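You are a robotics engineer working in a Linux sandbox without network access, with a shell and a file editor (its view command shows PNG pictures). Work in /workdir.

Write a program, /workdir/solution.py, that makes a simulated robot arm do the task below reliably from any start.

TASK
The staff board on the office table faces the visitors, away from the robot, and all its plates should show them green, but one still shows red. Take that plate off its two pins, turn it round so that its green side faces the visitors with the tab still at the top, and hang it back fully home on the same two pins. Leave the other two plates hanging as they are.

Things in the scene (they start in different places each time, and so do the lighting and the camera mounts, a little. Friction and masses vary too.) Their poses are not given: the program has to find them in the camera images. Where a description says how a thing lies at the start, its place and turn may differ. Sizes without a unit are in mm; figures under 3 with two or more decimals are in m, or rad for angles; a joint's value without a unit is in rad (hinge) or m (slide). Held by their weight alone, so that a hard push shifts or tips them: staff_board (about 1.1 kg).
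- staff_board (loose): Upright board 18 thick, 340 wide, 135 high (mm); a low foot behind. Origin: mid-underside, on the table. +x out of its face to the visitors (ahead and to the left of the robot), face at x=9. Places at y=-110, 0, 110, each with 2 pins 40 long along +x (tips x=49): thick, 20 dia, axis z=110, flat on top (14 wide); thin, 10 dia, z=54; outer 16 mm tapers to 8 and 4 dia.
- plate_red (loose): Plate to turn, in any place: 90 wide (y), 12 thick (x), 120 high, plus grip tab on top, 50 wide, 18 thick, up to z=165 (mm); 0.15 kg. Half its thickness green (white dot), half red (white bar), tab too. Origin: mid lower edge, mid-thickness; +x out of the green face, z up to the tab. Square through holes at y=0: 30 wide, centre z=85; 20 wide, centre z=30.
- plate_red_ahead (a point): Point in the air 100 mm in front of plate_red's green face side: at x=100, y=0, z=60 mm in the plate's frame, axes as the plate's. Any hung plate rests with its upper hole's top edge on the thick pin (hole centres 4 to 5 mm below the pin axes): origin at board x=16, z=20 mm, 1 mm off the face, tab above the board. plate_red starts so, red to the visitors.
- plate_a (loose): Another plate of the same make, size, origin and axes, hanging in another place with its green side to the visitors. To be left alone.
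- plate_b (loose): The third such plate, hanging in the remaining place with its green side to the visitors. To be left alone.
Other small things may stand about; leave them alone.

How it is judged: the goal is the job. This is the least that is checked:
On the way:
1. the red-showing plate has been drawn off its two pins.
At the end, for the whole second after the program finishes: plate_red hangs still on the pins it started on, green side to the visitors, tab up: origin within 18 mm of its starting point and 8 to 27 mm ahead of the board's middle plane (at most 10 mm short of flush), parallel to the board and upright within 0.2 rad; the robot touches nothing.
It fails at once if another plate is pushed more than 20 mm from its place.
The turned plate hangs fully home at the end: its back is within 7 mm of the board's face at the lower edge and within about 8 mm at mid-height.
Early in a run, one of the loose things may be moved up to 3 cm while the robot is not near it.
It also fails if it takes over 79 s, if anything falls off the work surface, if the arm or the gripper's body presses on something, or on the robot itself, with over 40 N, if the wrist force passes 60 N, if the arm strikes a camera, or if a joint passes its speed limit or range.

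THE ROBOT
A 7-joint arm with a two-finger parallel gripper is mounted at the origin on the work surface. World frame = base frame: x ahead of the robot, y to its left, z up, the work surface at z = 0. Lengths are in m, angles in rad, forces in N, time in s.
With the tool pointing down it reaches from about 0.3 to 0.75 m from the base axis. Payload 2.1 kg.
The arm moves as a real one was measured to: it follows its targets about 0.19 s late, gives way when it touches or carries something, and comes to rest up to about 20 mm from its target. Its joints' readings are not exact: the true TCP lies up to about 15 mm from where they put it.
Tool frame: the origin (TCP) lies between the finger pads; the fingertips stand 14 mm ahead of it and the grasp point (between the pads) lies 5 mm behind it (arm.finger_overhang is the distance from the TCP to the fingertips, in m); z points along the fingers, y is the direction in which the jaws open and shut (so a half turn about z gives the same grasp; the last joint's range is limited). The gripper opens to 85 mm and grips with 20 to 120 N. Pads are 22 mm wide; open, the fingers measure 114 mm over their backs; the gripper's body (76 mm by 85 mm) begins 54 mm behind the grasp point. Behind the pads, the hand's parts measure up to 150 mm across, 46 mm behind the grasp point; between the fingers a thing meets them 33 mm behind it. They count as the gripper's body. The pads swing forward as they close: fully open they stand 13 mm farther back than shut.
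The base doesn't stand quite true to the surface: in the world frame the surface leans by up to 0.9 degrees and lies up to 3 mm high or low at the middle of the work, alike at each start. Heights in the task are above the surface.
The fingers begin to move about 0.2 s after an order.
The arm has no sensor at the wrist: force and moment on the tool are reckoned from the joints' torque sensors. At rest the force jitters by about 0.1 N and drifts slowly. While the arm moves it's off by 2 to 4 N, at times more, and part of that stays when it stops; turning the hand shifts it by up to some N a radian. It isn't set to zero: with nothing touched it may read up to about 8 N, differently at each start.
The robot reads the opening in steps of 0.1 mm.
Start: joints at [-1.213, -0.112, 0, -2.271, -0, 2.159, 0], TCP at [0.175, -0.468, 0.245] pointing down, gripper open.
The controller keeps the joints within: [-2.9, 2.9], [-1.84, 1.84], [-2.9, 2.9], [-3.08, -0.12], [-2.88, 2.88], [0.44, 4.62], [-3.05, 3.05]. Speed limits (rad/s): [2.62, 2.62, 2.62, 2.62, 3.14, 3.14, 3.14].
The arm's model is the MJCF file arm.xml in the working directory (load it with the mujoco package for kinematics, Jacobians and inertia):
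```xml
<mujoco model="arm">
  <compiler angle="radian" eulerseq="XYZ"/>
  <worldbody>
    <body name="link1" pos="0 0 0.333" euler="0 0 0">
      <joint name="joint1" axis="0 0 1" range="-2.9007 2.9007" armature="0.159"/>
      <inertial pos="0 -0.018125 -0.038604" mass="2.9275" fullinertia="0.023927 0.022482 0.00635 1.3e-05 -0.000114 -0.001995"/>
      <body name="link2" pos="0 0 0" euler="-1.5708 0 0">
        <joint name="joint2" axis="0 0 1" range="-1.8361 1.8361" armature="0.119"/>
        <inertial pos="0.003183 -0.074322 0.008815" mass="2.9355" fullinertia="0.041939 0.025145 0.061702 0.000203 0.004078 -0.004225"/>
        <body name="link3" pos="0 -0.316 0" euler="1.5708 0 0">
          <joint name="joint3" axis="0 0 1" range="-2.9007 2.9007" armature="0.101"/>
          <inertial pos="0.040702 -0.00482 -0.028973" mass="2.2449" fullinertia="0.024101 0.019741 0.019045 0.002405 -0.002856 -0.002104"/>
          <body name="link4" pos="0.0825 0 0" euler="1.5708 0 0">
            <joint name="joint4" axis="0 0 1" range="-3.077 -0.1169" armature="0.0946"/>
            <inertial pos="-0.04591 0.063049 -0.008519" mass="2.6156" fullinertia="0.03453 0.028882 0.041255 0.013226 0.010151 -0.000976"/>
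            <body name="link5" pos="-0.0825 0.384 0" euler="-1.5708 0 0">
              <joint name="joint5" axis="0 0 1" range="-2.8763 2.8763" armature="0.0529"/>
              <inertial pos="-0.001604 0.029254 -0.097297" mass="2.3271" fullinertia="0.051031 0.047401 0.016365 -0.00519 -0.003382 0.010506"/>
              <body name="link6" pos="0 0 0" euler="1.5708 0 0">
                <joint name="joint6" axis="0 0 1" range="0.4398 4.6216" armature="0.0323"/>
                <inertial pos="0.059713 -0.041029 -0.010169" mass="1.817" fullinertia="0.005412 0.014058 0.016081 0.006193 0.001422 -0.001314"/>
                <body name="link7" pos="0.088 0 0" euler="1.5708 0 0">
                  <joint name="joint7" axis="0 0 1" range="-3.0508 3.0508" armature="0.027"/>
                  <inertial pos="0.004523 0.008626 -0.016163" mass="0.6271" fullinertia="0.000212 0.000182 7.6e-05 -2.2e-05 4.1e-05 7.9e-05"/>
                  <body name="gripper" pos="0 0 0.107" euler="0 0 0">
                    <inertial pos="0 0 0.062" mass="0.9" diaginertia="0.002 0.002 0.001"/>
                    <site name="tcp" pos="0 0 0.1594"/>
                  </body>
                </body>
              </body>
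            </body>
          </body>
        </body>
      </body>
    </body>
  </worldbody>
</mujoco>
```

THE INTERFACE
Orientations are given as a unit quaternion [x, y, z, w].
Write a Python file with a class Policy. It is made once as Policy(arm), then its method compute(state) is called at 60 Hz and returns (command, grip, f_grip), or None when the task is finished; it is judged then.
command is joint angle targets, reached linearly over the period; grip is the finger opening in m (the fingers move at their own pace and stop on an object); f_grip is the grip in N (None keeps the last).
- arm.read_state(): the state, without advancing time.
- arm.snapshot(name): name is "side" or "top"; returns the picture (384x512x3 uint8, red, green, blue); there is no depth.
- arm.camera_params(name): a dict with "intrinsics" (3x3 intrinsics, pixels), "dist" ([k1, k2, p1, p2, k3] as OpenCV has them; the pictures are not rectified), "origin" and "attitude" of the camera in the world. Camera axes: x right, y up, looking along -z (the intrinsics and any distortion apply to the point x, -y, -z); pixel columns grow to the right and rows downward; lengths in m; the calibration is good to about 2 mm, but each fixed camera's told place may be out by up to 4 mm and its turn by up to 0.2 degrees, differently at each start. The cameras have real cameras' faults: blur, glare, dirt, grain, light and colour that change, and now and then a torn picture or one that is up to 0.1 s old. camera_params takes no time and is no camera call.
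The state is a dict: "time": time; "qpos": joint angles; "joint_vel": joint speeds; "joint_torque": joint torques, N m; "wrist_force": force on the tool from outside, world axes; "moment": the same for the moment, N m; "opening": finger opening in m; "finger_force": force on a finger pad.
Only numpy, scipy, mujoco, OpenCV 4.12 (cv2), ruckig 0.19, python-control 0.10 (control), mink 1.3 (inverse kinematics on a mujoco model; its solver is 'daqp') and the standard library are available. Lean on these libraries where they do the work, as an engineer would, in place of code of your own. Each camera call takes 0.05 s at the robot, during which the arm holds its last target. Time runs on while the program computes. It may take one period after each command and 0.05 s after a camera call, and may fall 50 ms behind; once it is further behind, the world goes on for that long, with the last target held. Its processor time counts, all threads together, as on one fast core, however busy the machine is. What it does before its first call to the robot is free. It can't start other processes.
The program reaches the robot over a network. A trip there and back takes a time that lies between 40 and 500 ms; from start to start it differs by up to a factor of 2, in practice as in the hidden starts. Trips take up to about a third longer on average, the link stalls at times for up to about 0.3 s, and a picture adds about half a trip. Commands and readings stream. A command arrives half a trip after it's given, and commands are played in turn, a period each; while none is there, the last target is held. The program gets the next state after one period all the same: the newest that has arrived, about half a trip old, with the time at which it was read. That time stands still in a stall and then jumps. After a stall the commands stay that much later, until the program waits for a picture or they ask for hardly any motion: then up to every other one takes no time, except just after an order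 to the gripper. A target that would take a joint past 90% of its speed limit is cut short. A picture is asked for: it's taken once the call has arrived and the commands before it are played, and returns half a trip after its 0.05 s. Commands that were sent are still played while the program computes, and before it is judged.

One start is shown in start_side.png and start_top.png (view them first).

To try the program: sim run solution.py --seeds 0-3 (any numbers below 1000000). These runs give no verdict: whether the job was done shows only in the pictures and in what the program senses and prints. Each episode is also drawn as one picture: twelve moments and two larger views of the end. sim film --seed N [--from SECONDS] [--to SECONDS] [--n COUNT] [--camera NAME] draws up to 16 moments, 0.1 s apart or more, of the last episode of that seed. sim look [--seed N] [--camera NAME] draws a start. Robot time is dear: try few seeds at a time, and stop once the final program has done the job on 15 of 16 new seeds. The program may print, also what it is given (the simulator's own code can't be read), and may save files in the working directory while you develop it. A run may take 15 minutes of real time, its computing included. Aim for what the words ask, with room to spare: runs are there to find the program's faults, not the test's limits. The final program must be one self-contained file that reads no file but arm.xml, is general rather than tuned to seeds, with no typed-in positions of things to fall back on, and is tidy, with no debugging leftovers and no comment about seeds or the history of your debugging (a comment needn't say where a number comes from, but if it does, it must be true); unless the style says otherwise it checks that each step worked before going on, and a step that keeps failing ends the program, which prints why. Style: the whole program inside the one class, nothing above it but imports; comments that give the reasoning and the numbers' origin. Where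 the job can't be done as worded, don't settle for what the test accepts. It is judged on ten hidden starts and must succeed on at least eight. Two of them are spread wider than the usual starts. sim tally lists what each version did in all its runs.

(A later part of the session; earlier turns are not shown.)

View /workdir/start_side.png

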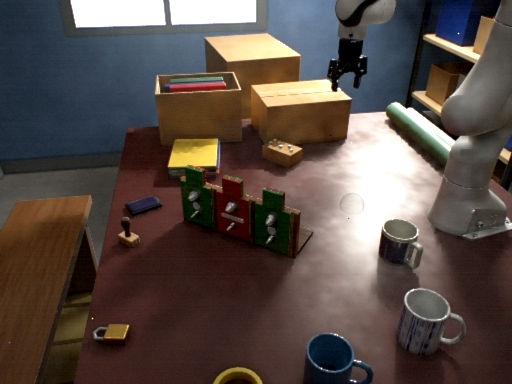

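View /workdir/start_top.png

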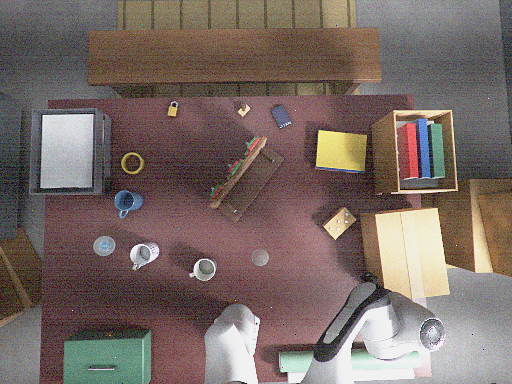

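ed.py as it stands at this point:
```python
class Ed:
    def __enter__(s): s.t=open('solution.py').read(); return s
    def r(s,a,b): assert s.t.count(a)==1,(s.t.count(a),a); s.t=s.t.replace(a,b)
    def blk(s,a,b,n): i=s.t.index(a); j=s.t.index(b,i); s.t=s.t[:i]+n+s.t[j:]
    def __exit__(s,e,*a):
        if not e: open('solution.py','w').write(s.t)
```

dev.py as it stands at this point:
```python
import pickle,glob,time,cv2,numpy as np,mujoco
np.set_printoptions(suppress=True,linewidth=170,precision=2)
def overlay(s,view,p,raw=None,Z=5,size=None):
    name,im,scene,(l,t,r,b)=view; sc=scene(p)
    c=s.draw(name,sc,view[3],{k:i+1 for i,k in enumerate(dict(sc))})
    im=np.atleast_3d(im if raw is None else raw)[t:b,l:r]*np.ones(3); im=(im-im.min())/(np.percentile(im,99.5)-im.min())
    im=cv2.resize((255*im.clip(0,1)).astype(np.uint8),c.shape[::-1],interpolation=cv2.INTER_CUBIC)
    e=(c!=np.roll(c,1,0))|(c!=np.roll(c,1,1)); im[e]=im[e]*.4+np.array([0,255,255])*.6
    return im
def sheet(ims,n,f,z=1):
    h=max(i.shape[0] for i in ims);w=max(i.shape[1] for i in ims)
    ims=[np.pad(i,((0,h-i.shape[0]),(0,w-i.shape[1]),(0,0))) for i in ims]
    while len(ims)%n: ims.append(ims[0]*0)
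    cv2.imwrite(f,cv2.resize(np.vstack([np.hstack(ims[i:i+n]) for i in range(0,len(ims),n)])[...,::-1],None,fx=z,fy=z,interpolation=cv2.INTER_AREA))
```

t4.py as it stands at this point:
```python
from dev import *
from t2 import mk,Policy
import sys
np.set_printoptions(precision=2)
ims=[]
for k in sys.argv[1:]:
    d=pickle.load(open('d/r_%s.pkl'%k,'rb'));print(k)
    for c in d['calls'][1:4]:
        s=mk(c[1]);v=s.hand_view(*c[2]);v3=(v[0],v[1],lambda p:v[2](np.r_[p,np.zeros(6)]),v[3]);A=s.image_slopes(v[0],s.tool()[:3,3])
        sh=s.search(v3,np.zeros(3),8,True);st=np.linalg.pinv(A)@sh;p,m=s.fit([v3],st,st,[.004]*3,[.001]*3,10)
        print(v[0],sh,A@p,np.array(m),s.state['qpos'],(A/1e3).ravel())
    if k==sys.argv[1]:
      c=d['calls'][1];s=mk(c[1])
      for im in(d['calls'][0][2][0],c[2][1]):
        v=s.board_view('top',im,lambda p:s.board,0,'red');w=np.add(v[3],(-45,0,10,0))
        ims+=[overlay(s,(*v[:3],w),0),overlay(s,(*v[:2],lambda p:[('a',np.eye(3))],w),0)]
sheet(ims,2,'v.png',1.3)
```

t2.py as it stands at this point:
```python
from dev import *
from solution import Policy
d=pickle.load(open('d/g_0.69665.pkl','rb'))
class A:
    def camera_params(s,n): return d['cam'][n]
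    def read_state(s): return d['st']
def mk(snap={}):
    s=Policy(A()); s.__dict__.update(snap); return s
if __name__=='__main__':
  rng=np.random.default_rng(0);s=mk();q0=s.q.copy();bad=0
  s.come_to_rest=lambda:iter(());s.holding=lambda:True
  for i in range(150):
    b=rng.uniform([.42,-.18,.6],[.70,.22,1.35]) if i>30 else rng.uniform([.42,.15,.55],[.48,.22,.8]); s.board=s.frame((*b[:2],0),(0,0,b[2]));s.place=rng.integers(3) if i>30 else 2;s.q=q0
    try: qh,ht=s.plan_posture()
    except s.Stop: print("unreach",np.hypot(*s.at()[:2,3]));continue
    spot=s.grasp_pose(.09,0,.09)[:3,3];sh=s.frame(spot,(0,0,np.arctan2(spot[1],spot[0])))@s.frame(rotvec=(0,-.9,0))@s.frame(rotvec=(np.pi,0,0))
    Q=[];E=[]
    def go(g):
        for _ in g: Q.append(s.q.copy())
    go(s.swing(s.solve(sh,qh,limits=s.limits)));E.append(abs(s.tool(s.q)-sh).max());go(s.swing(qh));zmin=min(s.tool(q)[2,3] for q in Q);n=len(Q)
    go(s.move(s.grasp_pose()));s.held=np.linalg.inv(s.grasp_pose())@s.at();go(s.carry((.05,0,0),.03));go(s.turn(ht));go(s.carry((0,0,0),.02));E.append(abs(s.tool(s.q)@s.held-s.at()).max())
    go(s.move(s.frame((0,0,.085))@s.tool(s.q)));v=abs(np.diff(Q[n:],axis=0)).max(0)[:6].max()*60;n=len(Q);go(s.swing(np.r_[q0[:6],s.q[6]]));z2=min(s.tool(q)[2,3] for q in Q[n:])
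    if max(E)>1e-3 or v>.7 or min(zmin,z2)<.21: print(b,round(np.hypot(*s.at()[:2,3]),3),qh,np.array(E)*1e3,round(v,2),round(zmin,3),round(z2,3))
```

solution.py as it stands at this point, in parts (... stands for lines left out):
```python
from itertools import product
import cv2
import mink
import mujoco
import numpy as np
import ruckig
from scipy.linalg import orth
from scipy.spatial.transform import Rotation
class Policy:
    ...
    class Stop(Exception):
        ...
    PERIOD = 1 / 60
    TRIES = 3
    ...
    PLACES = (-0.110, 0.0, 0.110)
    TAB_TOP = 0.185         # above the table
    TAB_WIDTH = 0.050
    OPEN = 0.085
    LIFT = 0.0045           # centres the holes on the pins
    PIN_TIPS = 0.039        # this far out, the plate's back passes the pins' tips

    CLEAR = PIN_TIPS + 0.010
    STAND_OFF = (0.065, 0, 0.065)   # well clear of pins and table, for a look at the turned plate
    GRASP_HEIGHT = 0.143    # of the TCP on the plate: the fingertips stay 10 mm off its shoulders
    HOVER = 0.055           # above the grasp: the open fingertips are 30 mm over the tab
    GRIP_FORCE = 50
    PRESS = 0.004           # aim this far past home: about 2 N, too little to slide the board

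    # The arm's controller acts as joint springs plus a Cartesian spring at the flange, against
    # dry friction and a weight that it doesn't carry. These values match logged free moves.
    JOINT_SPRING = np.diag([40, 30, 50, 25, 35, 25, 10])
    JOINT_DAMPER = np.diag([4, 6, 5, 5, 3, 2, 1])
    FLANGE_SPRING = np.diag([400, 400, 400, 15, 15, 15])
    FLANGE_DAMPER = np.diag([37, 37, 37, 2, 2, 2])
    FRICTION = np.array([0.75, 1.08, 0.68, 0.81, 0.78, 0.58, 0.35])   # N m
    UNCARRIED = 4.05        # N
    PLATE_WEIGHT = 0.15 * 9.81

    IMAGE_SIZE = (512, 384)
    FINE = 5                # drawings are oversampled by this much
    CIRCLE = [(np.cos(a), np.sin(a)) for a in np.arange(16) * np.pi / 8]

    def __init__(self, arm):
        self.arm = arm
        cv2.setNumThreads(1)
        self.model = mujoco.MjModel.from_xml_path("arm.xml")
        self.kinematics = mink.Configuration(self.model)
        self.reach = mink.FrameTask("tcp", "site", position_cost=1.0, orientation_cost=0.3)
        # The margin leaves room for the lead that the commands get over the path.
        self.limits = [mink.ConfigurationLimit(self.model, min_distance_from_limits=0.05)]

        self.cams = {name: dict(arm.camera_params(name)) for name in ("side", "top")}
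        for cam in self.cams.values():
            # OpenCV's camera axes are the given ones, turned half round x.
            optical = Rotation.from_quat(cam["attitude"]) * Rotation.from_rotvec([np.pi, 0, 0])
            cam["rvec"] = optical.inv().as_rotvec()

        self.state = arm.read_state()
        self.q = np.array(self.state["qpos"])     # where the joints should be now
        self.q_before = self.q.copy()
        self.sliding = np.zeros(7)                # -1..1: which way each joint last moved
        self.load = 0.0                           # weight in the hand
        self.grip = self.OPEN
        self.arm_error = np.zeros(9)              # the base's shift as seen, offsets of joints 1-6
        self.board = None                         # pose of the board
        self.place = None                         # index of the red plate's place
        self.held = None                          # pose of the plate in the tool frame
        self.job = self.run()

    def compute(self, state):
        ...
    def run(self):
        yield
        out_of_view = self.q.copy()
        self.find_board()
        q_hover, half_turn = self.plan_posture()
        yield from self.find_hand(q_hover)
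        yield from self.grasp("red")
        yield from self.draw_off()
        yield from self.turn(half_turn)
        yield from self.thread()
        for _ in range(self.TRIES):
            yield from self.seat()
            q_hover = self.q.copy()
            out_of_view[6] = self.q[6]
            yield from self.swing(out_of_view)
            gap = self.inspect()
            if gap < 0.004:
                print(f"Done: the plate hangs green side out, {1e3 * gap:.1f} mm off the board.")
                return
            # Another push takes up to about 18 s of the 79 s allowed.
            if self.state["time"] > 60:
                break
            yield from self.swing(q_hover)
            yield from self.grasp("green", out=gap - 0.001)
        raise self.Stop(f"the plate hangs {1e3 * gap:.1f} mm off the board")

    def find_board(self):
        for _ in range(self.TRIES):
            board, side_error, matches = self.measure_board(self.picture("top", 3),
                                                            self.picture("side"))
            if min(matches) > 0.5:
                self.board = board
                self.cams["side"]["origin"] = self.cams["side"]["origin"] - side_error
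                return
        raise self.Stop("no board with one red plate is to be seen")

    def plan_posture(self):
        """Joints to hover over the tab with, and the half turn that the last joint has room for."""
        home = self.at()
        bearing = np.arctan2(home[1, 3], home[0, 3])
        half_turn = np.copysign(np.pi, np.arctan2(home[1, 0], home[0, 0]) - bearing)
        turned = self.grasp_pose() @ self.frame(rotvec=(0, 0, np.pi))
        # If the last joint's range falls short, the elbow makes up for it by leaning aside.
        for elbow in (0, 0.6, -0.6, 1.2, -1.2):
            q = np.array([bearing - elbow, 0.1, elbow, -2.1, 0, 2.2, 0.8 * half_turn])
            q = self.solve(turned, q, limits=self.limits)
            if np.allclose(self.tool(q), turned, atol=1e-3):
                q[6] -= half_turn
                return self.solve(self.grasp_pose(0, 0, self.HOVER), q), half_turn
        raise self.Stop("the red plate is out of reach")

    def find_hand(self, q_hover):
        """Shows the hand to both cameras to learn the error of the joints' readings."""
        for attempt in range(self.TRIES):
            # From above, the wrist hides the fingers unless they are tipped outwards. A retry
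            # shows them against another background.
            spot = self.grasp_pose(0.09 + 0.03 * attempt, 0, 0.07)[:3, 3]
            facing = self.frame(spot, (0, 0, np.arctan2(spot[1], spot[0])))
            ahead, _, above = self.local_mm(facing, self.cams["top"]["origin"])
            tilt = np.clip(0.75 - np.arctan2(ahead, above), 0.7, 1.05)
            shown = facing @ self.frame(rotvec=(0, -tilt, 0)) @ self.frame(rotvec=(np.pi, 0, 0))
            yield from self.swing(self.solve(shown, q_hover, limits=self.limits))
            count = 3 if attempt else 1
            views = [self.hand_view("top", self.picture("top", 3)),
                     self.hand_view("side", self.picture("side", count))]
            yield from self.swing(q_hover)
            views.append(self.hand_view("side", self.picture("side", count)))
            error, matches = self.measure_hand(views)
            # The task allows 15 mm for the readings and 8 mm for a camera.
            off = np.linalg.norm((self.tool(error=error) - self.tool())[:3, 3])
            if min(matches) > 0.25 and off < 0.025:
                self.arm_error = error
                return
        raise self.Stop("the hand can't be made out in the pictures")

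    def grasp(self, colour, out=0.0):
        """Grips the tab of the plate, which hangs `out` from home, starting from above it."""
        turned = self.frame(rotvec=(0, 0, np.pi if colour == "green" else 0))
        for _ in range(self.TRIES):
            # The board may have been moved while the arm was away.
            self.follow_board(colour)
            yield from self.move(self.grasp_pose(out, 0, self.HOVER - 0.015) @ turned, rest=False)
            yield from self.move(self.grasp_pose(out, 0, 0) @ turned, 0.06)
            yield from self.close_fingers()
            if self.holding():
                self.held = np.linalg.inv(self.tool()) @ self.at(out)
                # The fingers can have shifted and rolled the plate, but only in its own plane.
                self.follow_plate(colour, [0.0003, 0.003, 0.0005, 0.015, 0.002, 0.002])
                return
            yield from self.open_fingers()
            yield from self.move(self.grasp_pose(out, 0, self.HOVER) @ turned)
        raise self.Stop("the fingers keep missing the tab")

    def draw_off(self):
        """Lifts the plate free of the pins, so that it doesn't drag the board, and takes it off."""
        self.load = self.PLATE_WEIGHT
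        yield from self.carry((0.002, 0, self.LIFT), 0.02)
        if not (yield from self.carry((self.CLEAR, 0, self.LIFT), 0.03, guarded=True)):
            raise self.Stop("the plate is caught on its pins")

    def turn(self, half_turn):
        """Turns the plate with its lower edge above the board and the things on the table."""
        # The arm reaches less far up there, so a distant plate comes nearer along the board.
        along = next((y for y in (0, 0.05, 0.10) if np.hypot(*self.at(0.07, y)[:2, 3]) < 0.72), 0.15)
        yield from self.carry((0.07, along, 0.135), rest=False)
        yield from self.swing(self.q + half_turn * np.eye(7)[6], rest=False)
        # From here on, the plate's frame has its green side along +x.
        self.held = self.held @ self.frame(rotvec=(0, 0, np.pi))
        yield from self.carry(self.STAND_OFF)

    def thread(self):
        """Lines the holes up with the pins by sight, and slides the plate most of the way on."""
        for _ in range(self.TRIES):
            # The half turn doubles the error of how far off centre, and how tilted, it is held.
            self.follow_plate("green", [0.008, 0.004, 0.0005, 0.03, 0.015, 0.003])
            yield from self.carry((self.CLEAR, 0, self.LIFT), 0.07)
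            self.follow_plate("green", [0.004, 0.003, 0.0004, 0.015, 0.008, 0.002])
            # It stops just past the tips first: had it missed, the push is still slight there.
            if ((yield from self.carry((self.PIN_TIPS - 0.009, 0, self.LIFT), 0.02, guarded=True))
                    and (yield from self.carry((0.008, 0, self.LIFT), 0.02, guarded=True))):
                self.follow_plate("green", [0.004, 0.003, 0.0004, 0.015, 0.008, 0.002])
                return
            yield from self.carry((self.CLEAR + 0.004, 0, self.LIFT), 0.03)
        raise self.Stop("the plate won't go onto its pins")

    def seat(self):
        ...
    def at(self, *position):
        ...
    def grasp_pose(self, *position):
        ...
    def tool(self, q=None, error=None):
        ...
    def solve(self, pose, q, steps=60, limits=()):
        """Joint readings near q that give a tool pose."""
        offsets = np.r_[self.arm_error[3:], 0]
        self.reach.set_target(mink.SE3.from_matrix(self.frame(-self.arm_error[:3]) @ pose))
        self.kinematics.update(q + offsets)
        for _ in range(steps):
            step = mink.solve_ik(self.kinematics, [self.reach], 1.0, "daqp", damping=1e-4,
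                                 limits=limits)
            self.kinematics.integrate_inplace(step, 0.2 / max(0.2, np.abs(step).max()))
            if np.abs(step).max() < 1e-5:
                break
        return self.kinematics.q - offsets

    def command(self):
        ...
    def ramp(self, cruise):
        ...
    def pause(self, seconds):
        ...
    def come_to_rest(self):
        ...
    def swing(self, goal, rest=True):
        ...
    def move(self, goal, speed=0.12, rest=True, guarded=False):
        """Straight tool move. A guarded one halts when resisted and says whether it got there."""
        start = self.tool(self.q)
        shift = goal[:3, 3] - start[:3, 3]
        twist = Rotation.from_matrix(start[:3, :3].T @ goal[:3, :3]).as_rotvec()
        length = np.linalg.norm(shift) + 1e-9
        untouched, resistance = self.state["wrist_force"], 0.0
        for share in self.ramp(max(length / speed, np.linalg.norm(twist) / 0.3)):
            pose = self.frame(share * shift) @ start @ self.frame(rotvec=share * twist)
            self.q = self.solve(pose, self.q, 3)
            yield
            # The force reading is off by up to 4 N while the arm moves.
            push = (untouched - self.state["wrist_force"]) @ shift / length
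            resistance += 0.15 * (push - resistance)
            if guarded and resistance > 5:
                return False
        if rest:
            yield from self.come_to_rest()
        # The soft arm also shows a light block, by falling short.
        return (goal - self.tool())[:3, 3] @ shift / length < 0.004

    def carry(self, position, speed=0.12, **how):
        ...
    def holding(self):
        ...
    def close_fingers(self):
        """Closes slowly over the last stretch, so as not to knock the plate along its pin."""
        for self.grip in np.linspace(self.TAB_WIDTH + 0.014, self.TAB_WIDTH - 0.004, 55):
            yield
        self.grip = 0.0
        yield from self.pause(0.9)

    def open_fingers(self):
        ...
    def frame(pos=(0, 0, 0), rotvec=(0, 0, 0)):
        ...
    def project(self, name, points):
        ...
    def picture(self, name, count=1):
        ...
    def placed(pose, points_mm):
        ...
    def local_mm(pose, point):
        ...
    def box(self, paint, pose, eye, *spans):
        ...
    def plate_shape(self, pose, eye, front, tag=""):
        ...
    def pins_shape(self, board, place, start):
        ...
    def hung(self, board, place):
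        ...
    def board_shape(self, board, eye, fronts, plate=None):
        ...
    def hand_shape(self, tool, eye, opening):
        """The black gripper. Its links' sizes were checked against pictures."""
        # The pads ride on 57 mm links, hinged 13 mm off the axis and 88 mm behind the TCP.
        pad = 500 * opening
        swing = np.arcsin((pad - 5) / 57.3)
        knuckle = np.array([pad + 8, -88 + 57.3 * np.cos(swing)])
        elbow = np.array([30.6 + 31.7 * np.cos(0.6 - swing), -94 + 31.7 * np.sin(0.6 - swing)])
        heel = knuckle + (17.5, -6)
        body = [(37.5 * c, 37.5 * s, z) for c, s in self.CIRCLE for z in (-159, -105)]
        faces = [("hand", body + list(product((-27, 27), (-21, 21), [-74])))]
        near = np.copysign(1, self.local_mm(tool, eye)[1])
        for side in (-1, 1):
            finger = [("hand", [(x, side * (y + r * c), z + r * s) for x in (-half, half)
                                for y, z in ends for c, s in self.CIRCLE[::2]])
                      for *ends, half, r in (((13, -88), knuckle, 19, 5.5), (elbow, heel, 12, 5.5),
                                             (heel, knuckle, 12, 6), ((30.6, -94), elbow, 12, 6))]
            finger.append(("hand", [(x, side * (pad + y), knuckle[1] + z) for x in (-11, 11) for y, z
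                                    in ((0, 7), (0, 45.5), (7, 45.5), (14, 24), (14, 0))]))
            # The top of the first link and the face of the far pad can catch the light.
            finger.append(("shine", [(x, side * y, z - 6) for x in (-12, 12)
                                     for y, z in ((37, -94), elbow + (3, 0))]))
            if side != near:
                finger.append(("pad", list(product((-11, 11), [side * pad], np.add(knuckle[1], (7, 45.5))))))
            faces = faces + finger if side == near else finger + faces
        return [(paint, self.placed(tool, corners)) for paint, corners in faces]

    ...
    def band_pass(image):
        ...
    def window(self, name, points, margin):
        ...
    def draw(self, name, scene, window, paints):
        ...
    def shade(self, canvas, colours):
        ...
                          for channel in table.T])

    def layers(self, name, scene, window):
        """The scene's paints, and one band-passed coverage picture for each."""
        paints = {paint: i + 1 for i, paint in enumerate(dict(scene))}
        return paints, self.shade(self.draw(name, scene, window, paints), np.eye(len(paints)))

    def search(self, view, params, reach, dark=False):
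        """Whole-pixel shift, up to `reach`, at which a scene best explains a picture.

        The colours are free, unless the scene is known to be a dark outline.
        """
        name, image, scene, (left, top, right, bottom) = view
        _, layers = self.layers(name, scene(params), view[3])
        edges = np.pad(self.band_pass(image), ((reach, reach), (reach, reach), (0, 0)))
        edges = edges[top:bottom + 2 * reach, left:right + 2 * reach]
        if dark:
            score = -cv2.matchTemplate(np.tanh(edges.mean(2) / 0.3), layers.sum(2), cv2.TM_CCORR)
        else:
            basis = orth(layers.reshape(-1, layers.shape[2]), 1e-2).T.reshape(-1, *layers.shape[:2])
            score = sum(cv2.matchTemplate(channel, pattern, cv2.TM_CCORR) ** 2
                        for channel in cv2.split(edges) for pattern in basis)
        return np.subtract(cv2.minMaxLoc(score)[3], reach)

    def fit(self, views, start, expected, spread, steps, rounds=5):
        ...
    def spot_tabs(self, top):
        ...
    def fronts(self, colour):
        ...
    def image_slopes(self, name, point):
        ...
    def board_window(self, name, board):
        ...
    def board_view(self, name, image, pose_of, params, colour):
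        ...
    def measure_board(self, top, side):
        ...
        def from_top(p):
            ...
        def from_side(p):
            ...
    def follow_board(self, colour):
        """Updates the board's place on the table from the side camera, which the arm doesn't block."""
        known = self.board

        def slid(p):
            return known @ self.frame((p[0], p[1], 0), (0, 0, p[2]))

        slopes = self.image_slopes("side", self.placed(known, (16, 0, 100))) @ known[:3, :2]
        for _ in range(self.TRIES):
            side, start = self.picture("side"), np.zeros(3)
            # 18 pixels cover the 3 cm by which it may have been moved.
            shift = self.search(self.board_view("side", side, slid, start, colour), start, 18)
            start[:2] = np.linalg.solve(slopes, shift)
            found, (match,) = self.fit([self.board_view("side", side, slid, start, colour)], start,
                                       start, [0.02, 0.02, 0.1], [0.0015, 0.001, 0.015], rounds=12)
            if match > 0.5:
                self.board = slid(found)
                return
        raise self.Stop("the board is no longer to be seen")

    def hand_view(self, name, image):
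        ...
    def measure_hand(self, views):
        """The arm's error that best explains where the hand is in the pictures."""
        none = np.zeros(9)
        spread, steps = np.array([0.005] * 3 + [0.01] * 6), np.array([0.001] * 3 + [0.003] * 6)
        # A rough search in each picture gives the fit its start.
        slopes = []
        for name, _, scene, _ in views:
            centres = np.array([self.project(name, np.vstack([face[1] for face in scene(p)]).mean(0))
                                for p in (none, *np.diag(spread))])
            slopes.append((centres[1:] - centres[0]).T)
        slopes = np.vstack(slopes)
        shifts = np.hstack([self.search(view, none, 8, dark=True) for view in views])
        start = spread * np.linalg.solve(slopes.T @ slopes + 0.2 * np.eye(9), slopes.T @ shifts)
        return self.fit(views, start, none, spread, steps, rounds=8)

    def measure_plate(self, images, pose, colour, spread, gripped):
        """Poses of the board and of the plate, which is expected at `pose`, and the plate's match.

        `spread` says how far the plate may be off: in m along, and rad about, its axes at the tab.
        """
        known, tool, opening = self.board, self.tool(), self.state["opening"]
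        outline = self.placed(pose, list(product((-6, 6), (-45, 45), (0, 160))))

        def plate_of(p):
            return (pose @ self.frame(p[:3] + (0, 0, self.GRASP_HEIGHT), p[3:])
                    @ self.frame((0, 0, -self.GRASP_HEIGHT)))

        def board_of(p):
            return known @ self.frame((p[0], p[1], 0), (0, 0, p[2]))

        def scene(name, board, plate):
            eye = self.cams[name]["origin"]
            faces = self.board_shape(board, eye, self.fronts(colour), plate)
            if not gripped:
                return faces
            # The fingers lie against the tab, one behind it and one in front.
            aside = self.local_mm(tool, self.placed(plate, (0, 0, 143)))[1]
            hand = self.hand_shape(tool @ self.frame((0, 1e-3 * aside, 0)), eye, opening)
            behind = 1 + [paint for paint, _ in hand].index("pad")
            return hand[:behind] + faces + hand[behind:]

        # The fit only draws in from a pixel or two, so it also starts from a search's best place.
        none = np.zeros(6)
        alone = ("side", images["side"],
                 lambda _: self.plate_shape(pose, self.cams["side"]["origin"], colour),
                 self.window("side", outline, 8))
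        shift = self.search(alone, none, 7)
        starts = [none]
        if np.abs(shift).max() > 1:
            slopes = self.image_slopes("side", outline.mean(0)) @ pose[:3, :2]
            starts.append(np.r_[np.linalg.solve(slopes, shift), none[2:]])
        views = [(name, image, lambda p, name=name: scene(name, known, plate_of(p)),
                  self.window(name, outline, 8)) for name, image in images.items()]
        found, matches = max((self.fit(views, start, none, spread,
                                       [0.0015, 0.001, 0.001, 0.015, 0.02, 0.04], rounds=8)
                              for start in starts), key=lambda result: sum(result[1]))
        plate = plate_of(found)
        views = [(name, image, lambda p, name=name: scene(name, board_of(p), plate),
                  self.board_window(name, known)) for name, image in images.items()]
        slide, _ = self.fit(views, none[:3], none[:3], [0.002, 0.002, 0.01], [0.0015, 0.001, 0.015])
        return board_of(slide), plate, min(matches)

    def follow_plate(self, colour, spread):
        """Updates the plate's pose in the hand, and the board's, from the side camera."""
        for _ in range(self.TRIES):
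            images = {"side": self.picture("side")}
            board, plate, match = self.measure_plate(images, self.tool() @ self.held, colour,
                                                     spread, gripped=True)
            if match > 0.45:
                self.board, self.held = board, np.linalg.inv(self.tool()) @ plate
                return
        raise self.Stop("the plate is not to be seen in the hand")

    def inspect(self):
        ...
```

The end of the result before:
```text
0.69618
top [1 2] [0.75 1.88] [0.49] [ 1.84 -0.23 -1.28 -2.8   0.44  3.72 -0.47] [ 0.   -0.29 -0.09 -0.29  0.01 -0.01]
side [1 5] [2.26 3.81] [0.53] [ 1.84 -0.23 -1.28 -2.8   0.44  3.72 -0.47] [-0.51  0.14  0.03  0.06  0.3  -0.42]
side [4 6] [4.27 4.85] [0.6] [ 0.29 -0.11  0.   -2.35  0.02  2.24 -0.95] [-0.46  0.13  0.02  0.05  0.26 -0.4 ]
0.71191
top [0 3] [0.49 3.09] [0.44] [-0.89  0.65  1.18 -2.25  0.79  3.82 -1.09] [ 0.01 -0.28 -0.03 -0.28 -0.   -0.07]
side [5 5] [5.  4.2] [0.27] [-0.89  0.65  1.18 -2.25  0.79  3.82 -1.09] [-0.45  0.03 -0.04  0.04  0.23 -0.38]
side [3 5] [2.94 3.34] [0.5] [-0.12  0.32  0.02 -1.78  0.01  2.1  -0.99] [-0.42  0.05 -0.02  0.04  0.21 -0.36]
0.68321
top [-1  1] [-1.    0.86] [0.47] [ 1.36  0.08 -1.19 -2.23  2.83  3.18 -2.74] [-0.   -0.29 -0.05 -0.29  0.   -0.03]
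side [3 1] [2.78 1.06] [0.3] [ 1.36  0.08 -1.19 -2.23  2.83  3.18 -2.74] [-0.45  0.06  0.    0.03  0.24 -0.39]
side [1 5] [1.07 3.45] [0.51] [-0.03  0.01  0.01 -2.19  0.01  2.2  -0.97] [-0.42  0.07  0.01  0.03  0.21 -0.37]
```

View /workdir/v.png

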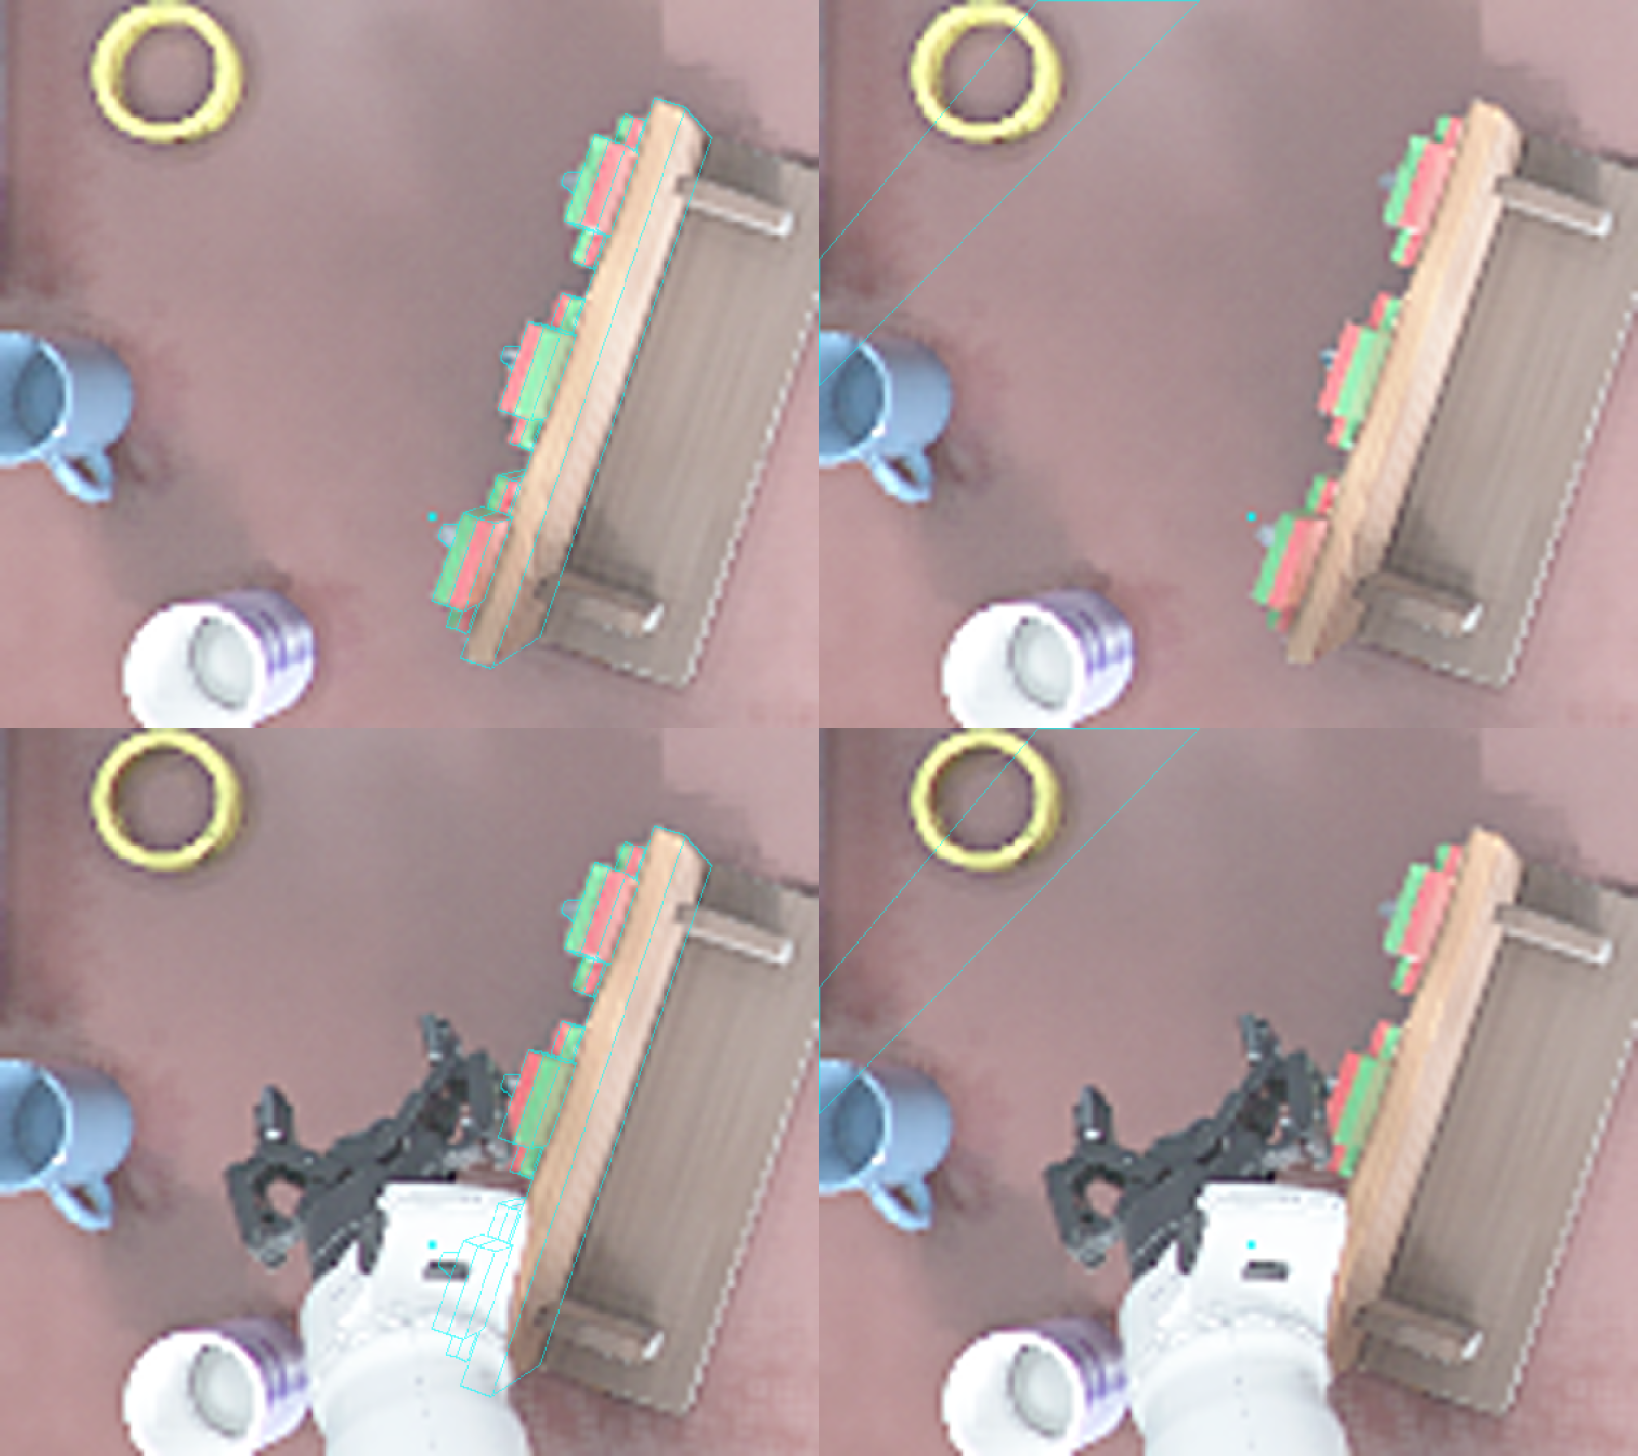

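```bash
cd /workdir; python - <<'E'
from ed import Ed
with Ed() as e:
    e.blk("    def find_board","    def plan_posture",'''    def find_board(self):
        """Finds the board, and shifts the side camera to agree with the top one about it."""
        told = self.cams["side"]["origin"]
        for attempt in range(self.TRIES):
            self.cams["side"]["origin"] = told
            side = self.picture("side", 3 if attempt else 1)
            board, side_error, matches = self.measure_board(self.picture("top", 3), side)
            if min(matches) > self.MATCH:
                self.board, self.board_match = board, matches[1]
                self.cams["side"]["origin"] = told - side_error
                # Had the board been moved between the pictures, that would pass for camera error.
                self.follow_board("red")
                if np.linalg.norm((self.board - board)[:3, 3]) < 0.002:
                    return
        raise self.Stop("no board with one red plate is to be seen standing still")

''')
    e.blk("            # From above, the wrist hides","        raise self.Stop(\"the hand",'''            # A retry shows the fingers against another background, and takes more pictures.
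            yield from self.swing(self.showing_posture(q_hover, 0.09 + 0.03 * attempt))
            count = 3 if attempt else 1
            top = self.hand_view("top", self.picture("top", 3))
            tipped = self.hand_view("side", self.picture("side", count))
            yield from self.swing(q_hover)
            upright = self.hand_view("side", self.picture("side", count))
            error, matches = self.measure_hand([top, upright, tipped])
            # The task allows 15 mm for the readings, and some 10 mm for camera and table.
            off = np.linalg.norm((self.tool(error=error) - self.tool())[:3, 3])
            if min(matches[:2]) > self.HAND_MATCH and off < 0.028:
                self.arm_error = error
                return
''')
    e.r("    def find_hand(",'''    def showing_posture(self, q_hover, out):
        """Joints that tip the fingers out from under the wrist, for the top camera to see."""
        x, y, z = self.grasp_pose(out, 0, 0.07)[:3, 3]
        bearing = np.arctan2(y, x)
        # Nearer than 0.55 m, the tipped wrist would crowd the shoulder.
        facing = self.frame(rotvec=(0, 0, bearing)) @ self.frame((max(np.hypot(x, y), 0.55), 0, z))
        ahead, _, above = self.local_mm(facing, self.cams["top"]["origin"])
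        tilt = np.clip(0.7 - np.arctan2(ahead, above), 0.7, 1.0)
        shown = facing @ self.frame(rotvec=(0, -tilt, 0)) @ self.frame(rotvec=(np.pi, 0, 0))
        # The readings' error depends on the posture, so stay as near the grasp's as can be.
        x, y, _ = self.at()[:3, 3]
        near = q_hover + [bearing - np.arctan2(y, x), 0, 0, -0.4, 0, tilt + 0.4, -q_hover[6]]
        return self.solve(shown, near, 12, self.limits)

    def find_hand(''')
    e.r("        # A rough search in each picture gives the fit its start.","        # A rough search in the first two views, one from each camera, gives the fit its start.")
    e.r("for name, _, scene, _ in views:\n            centres","for name, _, scene, _ in views[:2]:\n            centres")
    e.r("[self.search(view, none, 8, dark=True) for view in views]","[self.search(view, none, 9, dark=\"hand\") for view in views[:2]]")
    e.r("reach, dark=False","reach, dark=None")
    e.r("unless the scene is known to be a dark outline","unless one paint is known to be darker than all round it")
    e.r("        _, layers = self.layers(name, scene(params), view[3])","        paints, layers = self.layers(name, scene(params), view[3])")
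    e.r("            score = -cv2.matchTemplate(np.tanh(edges.mean(2) / 0.3), layers.sum(2), cv2.TM_CCORR)\n",
'''            # Levelled, a faint edge counts as much as the edge of some bright thing nearby.
            score = -cv2.matchTemplate(np.tanh(edges.mean(2) / 0.3),
                                       layers[..., paints[dark] - 1], cv2.TM_CCORR)
''')
    e.r("product((-27, 27), (-21, 21), [-74])","product((-27, 27), (-19, 19), [-71])")
    e.r("damping=1e-4","damping=1e-3")
    e.r("    FINE = 5 ",'''    MATCH = 0.45            # least correlation of drawing and picture; good fits give 0.6 to 0.9
    HAND_MATCH = 0.22       # the hand's drawing is rougher; good fits give 0.35 to 0.7
    FINE = 5 ''')
    e.r("if match > 0.45:","if match > self.MATCH:")
    e.r("        self.place = None ","        self.board_match = None                   # how well it fitted the first side picture\n        self.place = None ")
    e.blk("        for _ in range(self.TRIES):\n            side, start","        raise self.Stop(\"the board is no",'''        for attempt in range(self.TRIES):
            side, best = self.picture("side", 3 if attempt else 1), self.MATCH
            # Other turns are tried only while the match is worse than it was at first.
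            for turn in (0, 0.1, -0.1, 0.2, -0.2):
                start = np.array([0.0, 0.0, turn])
                # 18 pixels cover the 3 cm by which it may have been moved.
                shift = self.search(self.board_view("side", side, slid, start, colour), start, 18)
                start[:2] = np.linalg.solve(slopes, shift)
                found, (match,) = self.fit([self.board_view("side", side, slid, start, colour)],
                                           start, start, [0.02, 0.02, 0.1], self.SLIDE_STEPS, 10)
                if match > best:
                    self.board, best = slid(found), match
                if match > 0.88 * self.board_match:
                    break
            if best > self.MATCH:
                return
''')
    e.r("[0.002, 0.002, 0.01], [0.0015, 0.001, 0.015])","[0.002, 0.002, 0.01], self.SLIDE_STEPS)")
    e.r("    CIRCLE =","    SLIDE_STEPS = [0.0015, 0.001, 0.015]   # x, y, turn: each shifts the board by about half a pixel\n    CIRCLE =")
    e.blk("        if not (yield from self.carry((self.CLEAR","    def turn(",'''        for _ in range(self.TRIES):
            if (yield from self.carry((self.CLEAR, 0, self.LIFT), 0.03, guarded=True)):
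                return
            self.follow_plate("red", self.STEADY)
        raise self.Stop("the plate is caught on its pins")

''')
    e.t=e.t.replace("[0.004, 0.003, 0.0004, 0.015, 0.008, 0.002]","self.STEADY")
    e.r("                # The fingers can have shifted and rolled the plate, but only in its own plane.\n","")
    e.r("[0.0003, 0.003, 0.0005, 0.015, 0.002, 0.002]","self.GRIPPED")
    e.r("            # The half turn doubles the error of how far off centre, and how tilted, it is held.\n","")
    e.r("[0.008, 0.004, 0.0005, 0.03, 0.015, 0.003]","self.TURNED")
    e.r("    IMAGE_SIZE =",'''    # How far the plate may be from where it is expected: m along, and rad about, its x, y, z.
    # The side camera can't tell "farther out" from "lower", so the height is taken as known.
    GRIPPED = [0.0003, 0.003, 0.0005, 0.015, 0.002, 0.002]  # the fingers push it only sideways
    TURNED = [0.008, 0.004, 0.0005, 0.03, 0.015, 0.003]     # a half turn doubles the grasp's errors
    STEADY = [0.004, 0.003, 0.0004, 0.015, 0.008, 0.002]    # what the last look may have missed
    HANGING = [0.01, 0.005, 0.0005, 0.01, 0.01, 0.03]       # it can slide and twist on its pin

    IMAGE_SIZE =''')
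    e.r('''            if guarded and resistance > 5:
''','''            if guarded and resistance > 5:
                yield from self.move(self.tool(), speed)    # takes the load off again
''')
    e.r("up to about 18 s","up to about 20 s"); e.r('["time"] > 60','["time"] > 57')
    e.r('''        for _ in range(self.TRIES):
            images = {"side": self.picture("side")}''','''        for attempt in range(self.TRIES):
            images = {"side": self.picture("side", 3 if attempt else 1)}''')
    e.t=e.t[:e.t.index("        for _ in range(self.TRIES):\n            images = {name:")]+'''        for attempt in range(self.TRIES):
            images = {name: self.picture(name, 3 if attempt else 1) for name in self.cams}
            board, plate, match = self.measure_plate(images, self.at(), "green", self.HANGING,
                                                     gripped=False)
            # The top camera shows the colours of the tab's halves in any light.
            halves = self.placed(plate, list(product((4.5, -4.5), range(-20, 21, 4), [165])))
            columns, rows = np.rint(self.project("top", halves)).astype(int).T
            front, back = (images["top"][rows, columns] @ (-1, 1, 0)).reshape(2, -1).mean(1)
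            if match > self.MATCH and front > back:
                self.board = board
                back_face = self.placed(plate, [(-6, 0, 0), (-6, 0, 60)])
                return max(0.0, 1e-3 * (self.local_mm(board, back_face)[:, 0].max() - 9))
        raise self.Stop("the plate is not to be seen hanging green side out")
'''
E
python t2.py; cat > t5.py <<'E'
from dev import *
from t2 import mk
from scipy.spatial.transform import Rotation
rng=np.random.default_rng(1)
for k in('0.69618','0.71191','0.68321'):
    d=pickle.load(open('d/r_%s.pkl'%k,'rb'));c=d['calls'][3];out=[]
    for i in range(8):
        s=mk(c[1]);B=s.board;a=rng.uniform(0,7);s.board=B@s.frame((.03*np.cos(a),.03*np.sin(a),0),(0,0,rng.uniform(-.2,.2)*(i>1)))
        s.picture=lambda *a:c[2][1];t=time.process_time();s.follow_board('red');D=np.linalg.inv(B)@s.board
        out.append((np.linalg.norm(D[:3,3])*1e3,D[1,0]*1e3,time.process_time()-t))
    print(np.array(out).T)
E
OMP_NUM_THREADS=1 python t5.py; python t4.py 0.69618 0.71191 0.68321 | cut -c1-45
```

```text
[0.46 0.17 0.56] 0.494 [-1.32  0.27  1.93 -2.32 -0.32  2.19  0.26] [0. 0.] 1.68 0.218 0.241
[0.46 0.2  0.69] 0.497 [ 2.51  0.27 -1.9  -2.31  0.31  2.19 -0.28] [0. 0.] 1.49 0.218 0.241
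[0.43 0.21 0.69] 0.483 [ 1.87 -0.32 -1.15 -2.35 -0.35  2.19  0.27] [0. 0.] 1.12 0.218 0.241
[0.46 0.18 0.58] 0.499 [-1.28  0.26  1.9  -2.3  -0.3   2.2   0.23] [0. 0.] 1.44 0.218 0.241
[0.46 0.19 0.63] 0.501 [ 2.46  0.25 -1.88 -2.3   0.29  2.2  -0.24] [0. 0.] 2.51 0.218 0.241
[0.44 0.19 0.63] 0.485 [ 1.84 -0.31 -1.16 -2.35 -0.35  2.19  0.27] [0. 0.] 1.85 0.218 0.241
[0.43 0.21 0.56] 0.499 [-0.56 -0.23  1.21 -2.3   0.26  2.2  -0.08] [0. 0.] 0.7 0.218 0.241
[0.47 0.17 0.56] 0.5 [-1.29  0.25  1.89 -2.3  -0.29  2.2   0.22] [0. 0.] 1.69 0.218 0.241
[0.43 0.22 0.64] 0.492 [ 1.93 -0.29 -1.21 -2.32 -0.33  2.19  0.3 ] [0. 0.] 0.93 0.218 0.241
[0.45 0.22 0.67] 0.5 [-1.18  0.25  1.89 -2.3  -0.29  2.2   0.22] [0. 0.] 1.64 0.218 0.241
unreach 0.8155134098010793
unreach 0.8111910328983617
[ 0.66 -0.15  0.86] 0.779 [-0.3   0.9   0.05 -0.83 -0.04  1.73 -1.12] [0. 0.] 2.22 0.218 0.241
[ 0.66 -0.12  0.9 ] 0.774 [-0.26  0.86  0.05 -0.9  -0.04  1.76 -1.12] [0. 0.] 2.08 0.218 0.241
[ 0.65 -0.18  0.87] 0.783 [-0.33  0.94  0.05 -0.77 -0.04  1.71 -1.16] [0. 0.] 4.57 0.218 0.241
[0.66 0.17 0.98] 0.772 [ 0.15  0.85  0.02 -0.92 -0.01  1.77 -0.82] [0. 0.] 3.98 0.218 0.241
[0.67 0.14 1.1 ] 0.779 [ 0.13  0.9   0.03 -0.83 -0.03  1.73 -0.95] [0. 0.] 4.17 0.218 0.241
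[ 0.56 -0.11  1.11] 0.575 [-0.21  0.14  0.04 -2.04 -0.01  2.18 -1.28] [8.75 0.  ] 0.29 0.218 0.241
[ 0.64 -0.14  1.03] 0.767 [-0.28  0.81  0.06 -0.99 -0.05  1.8  -1.26] [0. 0.] 0.86 0.218 0.241
unreach 0.804263574636729
[0.69 0.16 0.92] 0.799 [ 0.13  1.11  0.01 -0.47 -0.01  1.59 -0.79] [114.23   0.  ] 12.0 0.217 0.241
[0.68 0.01 1.25] 0.785 [-0.04  0.96  0.06 -0.72 -0.05  1.68 -1.25] [0. 0.] 3.59 0.218 0.241
[0.67 0.14 1.02] 0.775 [ 0.1   0.87  0.03 -0.89 -0.02  1.76 -0.89] [0. 0.] 4.21 0.218 0.241
[0.7  0.19 0.71] 0.737 [ 0.29  0.66 -0.02 -1.24  0.01  1.9  -0.44] [0. 0.] 2.45 0.218 0.241
[0.66 0.15 0.89] 0.76 [ 0.11  0.77  0.01 -1.05 -0.01  1.83 -0.77] [0. 0.] 1.95 0.218 0.241
unreach 0.8120385610708586
0.69618
Traceback (most recent call last):
  File "/workdir/t5.py", line 9, in <module>
    s.picture=lambda *a:c[2][1];t=time.process_time();s.follow_board('red');D=np.linalg.inv(B)@s.board
                                                      ~~~~~~~~~~~~~~^^^^^^^
  File "/workdir/solution.py", line 724, in follow_board
    if match > 0.88 * self.board_match:
               ~~~~~^~~~~~~~~~~~~~~~~~
TypeError: unsupported operand type(s) for *: 'float' and 'NoneType'
Traceback (most recent call last):
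  File "/workdir/t4.py", line 10, in <module>
    sh=s.search(v3,np.zeros(3),8,True);st=np.linalg.pinv(A)@sh;p,m=s.fit([v3],st,st,[.004]*3,[.001]*3,10)
  File "/workdir/solution.py", line 581, in search
    layers[..., paints[dark] - 1], cv2.TM_CCORR)
                ~~~~~~^^^^^^
KeyError: True
```

```bash
cd /workdir; python - <<'E'
from ed import Ed
with Ed() as e:
    e.r('''            self.q = self.solve(pose, self.q, 3)
            yield
''','''            # Near a singular posture, slow down rather than let a joint pass 0.8 rad/s.
            q = self.solve(pose, self.q, 3)
            periods = 1 + int(np.abs(q - self.q).max() / (0.8 * self.PERIOD))
            for between in np.linspace(self.q, q, periods + 1)[1:]:
                self.q = between
                yield
''')
    e.r("    STAND_OFF = (0.065, 0, 0.065)   # well clear of pins and table, for a look at the turned plate\n","")
    e.r("        yield from self.carry(self.STAND_OFF)\n","        # Until it has been looked at again, it stays well clear of the pins.\n        yield from self.carry((0.065, along / 2, 0.065))\n")
    e.r('''        for self.grip in np.linspace(self.TAB_WIDTH + 0.014, self.TAB_WIDTH - 0.004, 55):
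''','''        for opening in np.linspace(self.TAB_WIDTH + 0.014, self.TAB_WIDTH - 0.004, 55):
            self.grip = opening
''')
E
sed -i 's/go(s.swing(s.solve(sh,qh,limits=s.limits)));E.append(abs(s.tool(s.q)-sh).max())/go(s.swing(s.showing_posture(qh,.09)));E.append(abs(s.q-qh)[[0,2,4]].max()*3e-3);E.append(abs(s.tool(s.q)[2,3]-.233))/; s/v>.7/v>.9/' t2.py; python t2.py
sed -i 's/B=s.board;a=/B=s.board;s.board_match={"0.69618":.775,"0.71191":.683,"0.68321":.783}[k];a=/' t5.py; sed -i 's/8,True/8,"hand"/' t4.py
OMP_NUM_THREADS=1 python t5.py; python t4.py 0.69618 0.71191 0.68321 | cut -c1-45; wc -l solution.py
```

```text
unreach 0.8155134098010793
unreach 0.8111910328983617
unreach 0.804263574636729
unreach 0.8120385610708586
[[ 0.09  0.05  0.07  0.07  0.21  0.28  0.32  0.23]
 [-1.16 -1.12 -3.06 -2.55 -5.15  1.73  2.69 -2.03]
 [ 0.2   0.22  0.21  0.22  0.44  0.22  0.39  0.18]]
[[ 0.64  0.68  0.12  0.5   0.7   0.09  0.55  0.12]
 [-0.56 -0.38 -3.6   3.04  1.   -4.82  2.5  -4.01]
 [ 0.21  0.1   0.39  0.93  0.38  0.39  0.83  0.62]]
[[ 0.14  0.08  0.33  0.48  0.27  0.81  0.59  0.38]
 [-0.7  -1.23  0.38 -3.65 -0.39 -6.74 -1.65  0.31]
 [ 0.1   0.21  0.16  0.72  1.    0.4   0.19  0.28]]
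0.69618
top [1 2] [0.76 1.98] [0.48] [ 1.84 -0.23 -1.
side [1 5] [2.41 3.62] [0.55] [ 1.84 -0.23 -1
side [4 5] [4.28 4.67] [0.63] [ 0.29 -0.11  0
0.71191
top [0 4] [0.53 3.38] [0.42] [-0.89  0.65  1.
side [5 5] [5.19 4.1 ] [0.27] [-0.89  0.65  1
side [3 4] [2.93 3.31] [0.5] [-0.12  0.32  0.
0.68321
top [-1  1] [-1.04  0.95] [0.46] [ 1.36  0.08
side [3 1] [2.78 1.05] [0.3] [ 1.36  0.08 -1.
side [1 4] [1.09 3.42] [0.54] [-0.03  0.01  0
830 solution.py
```

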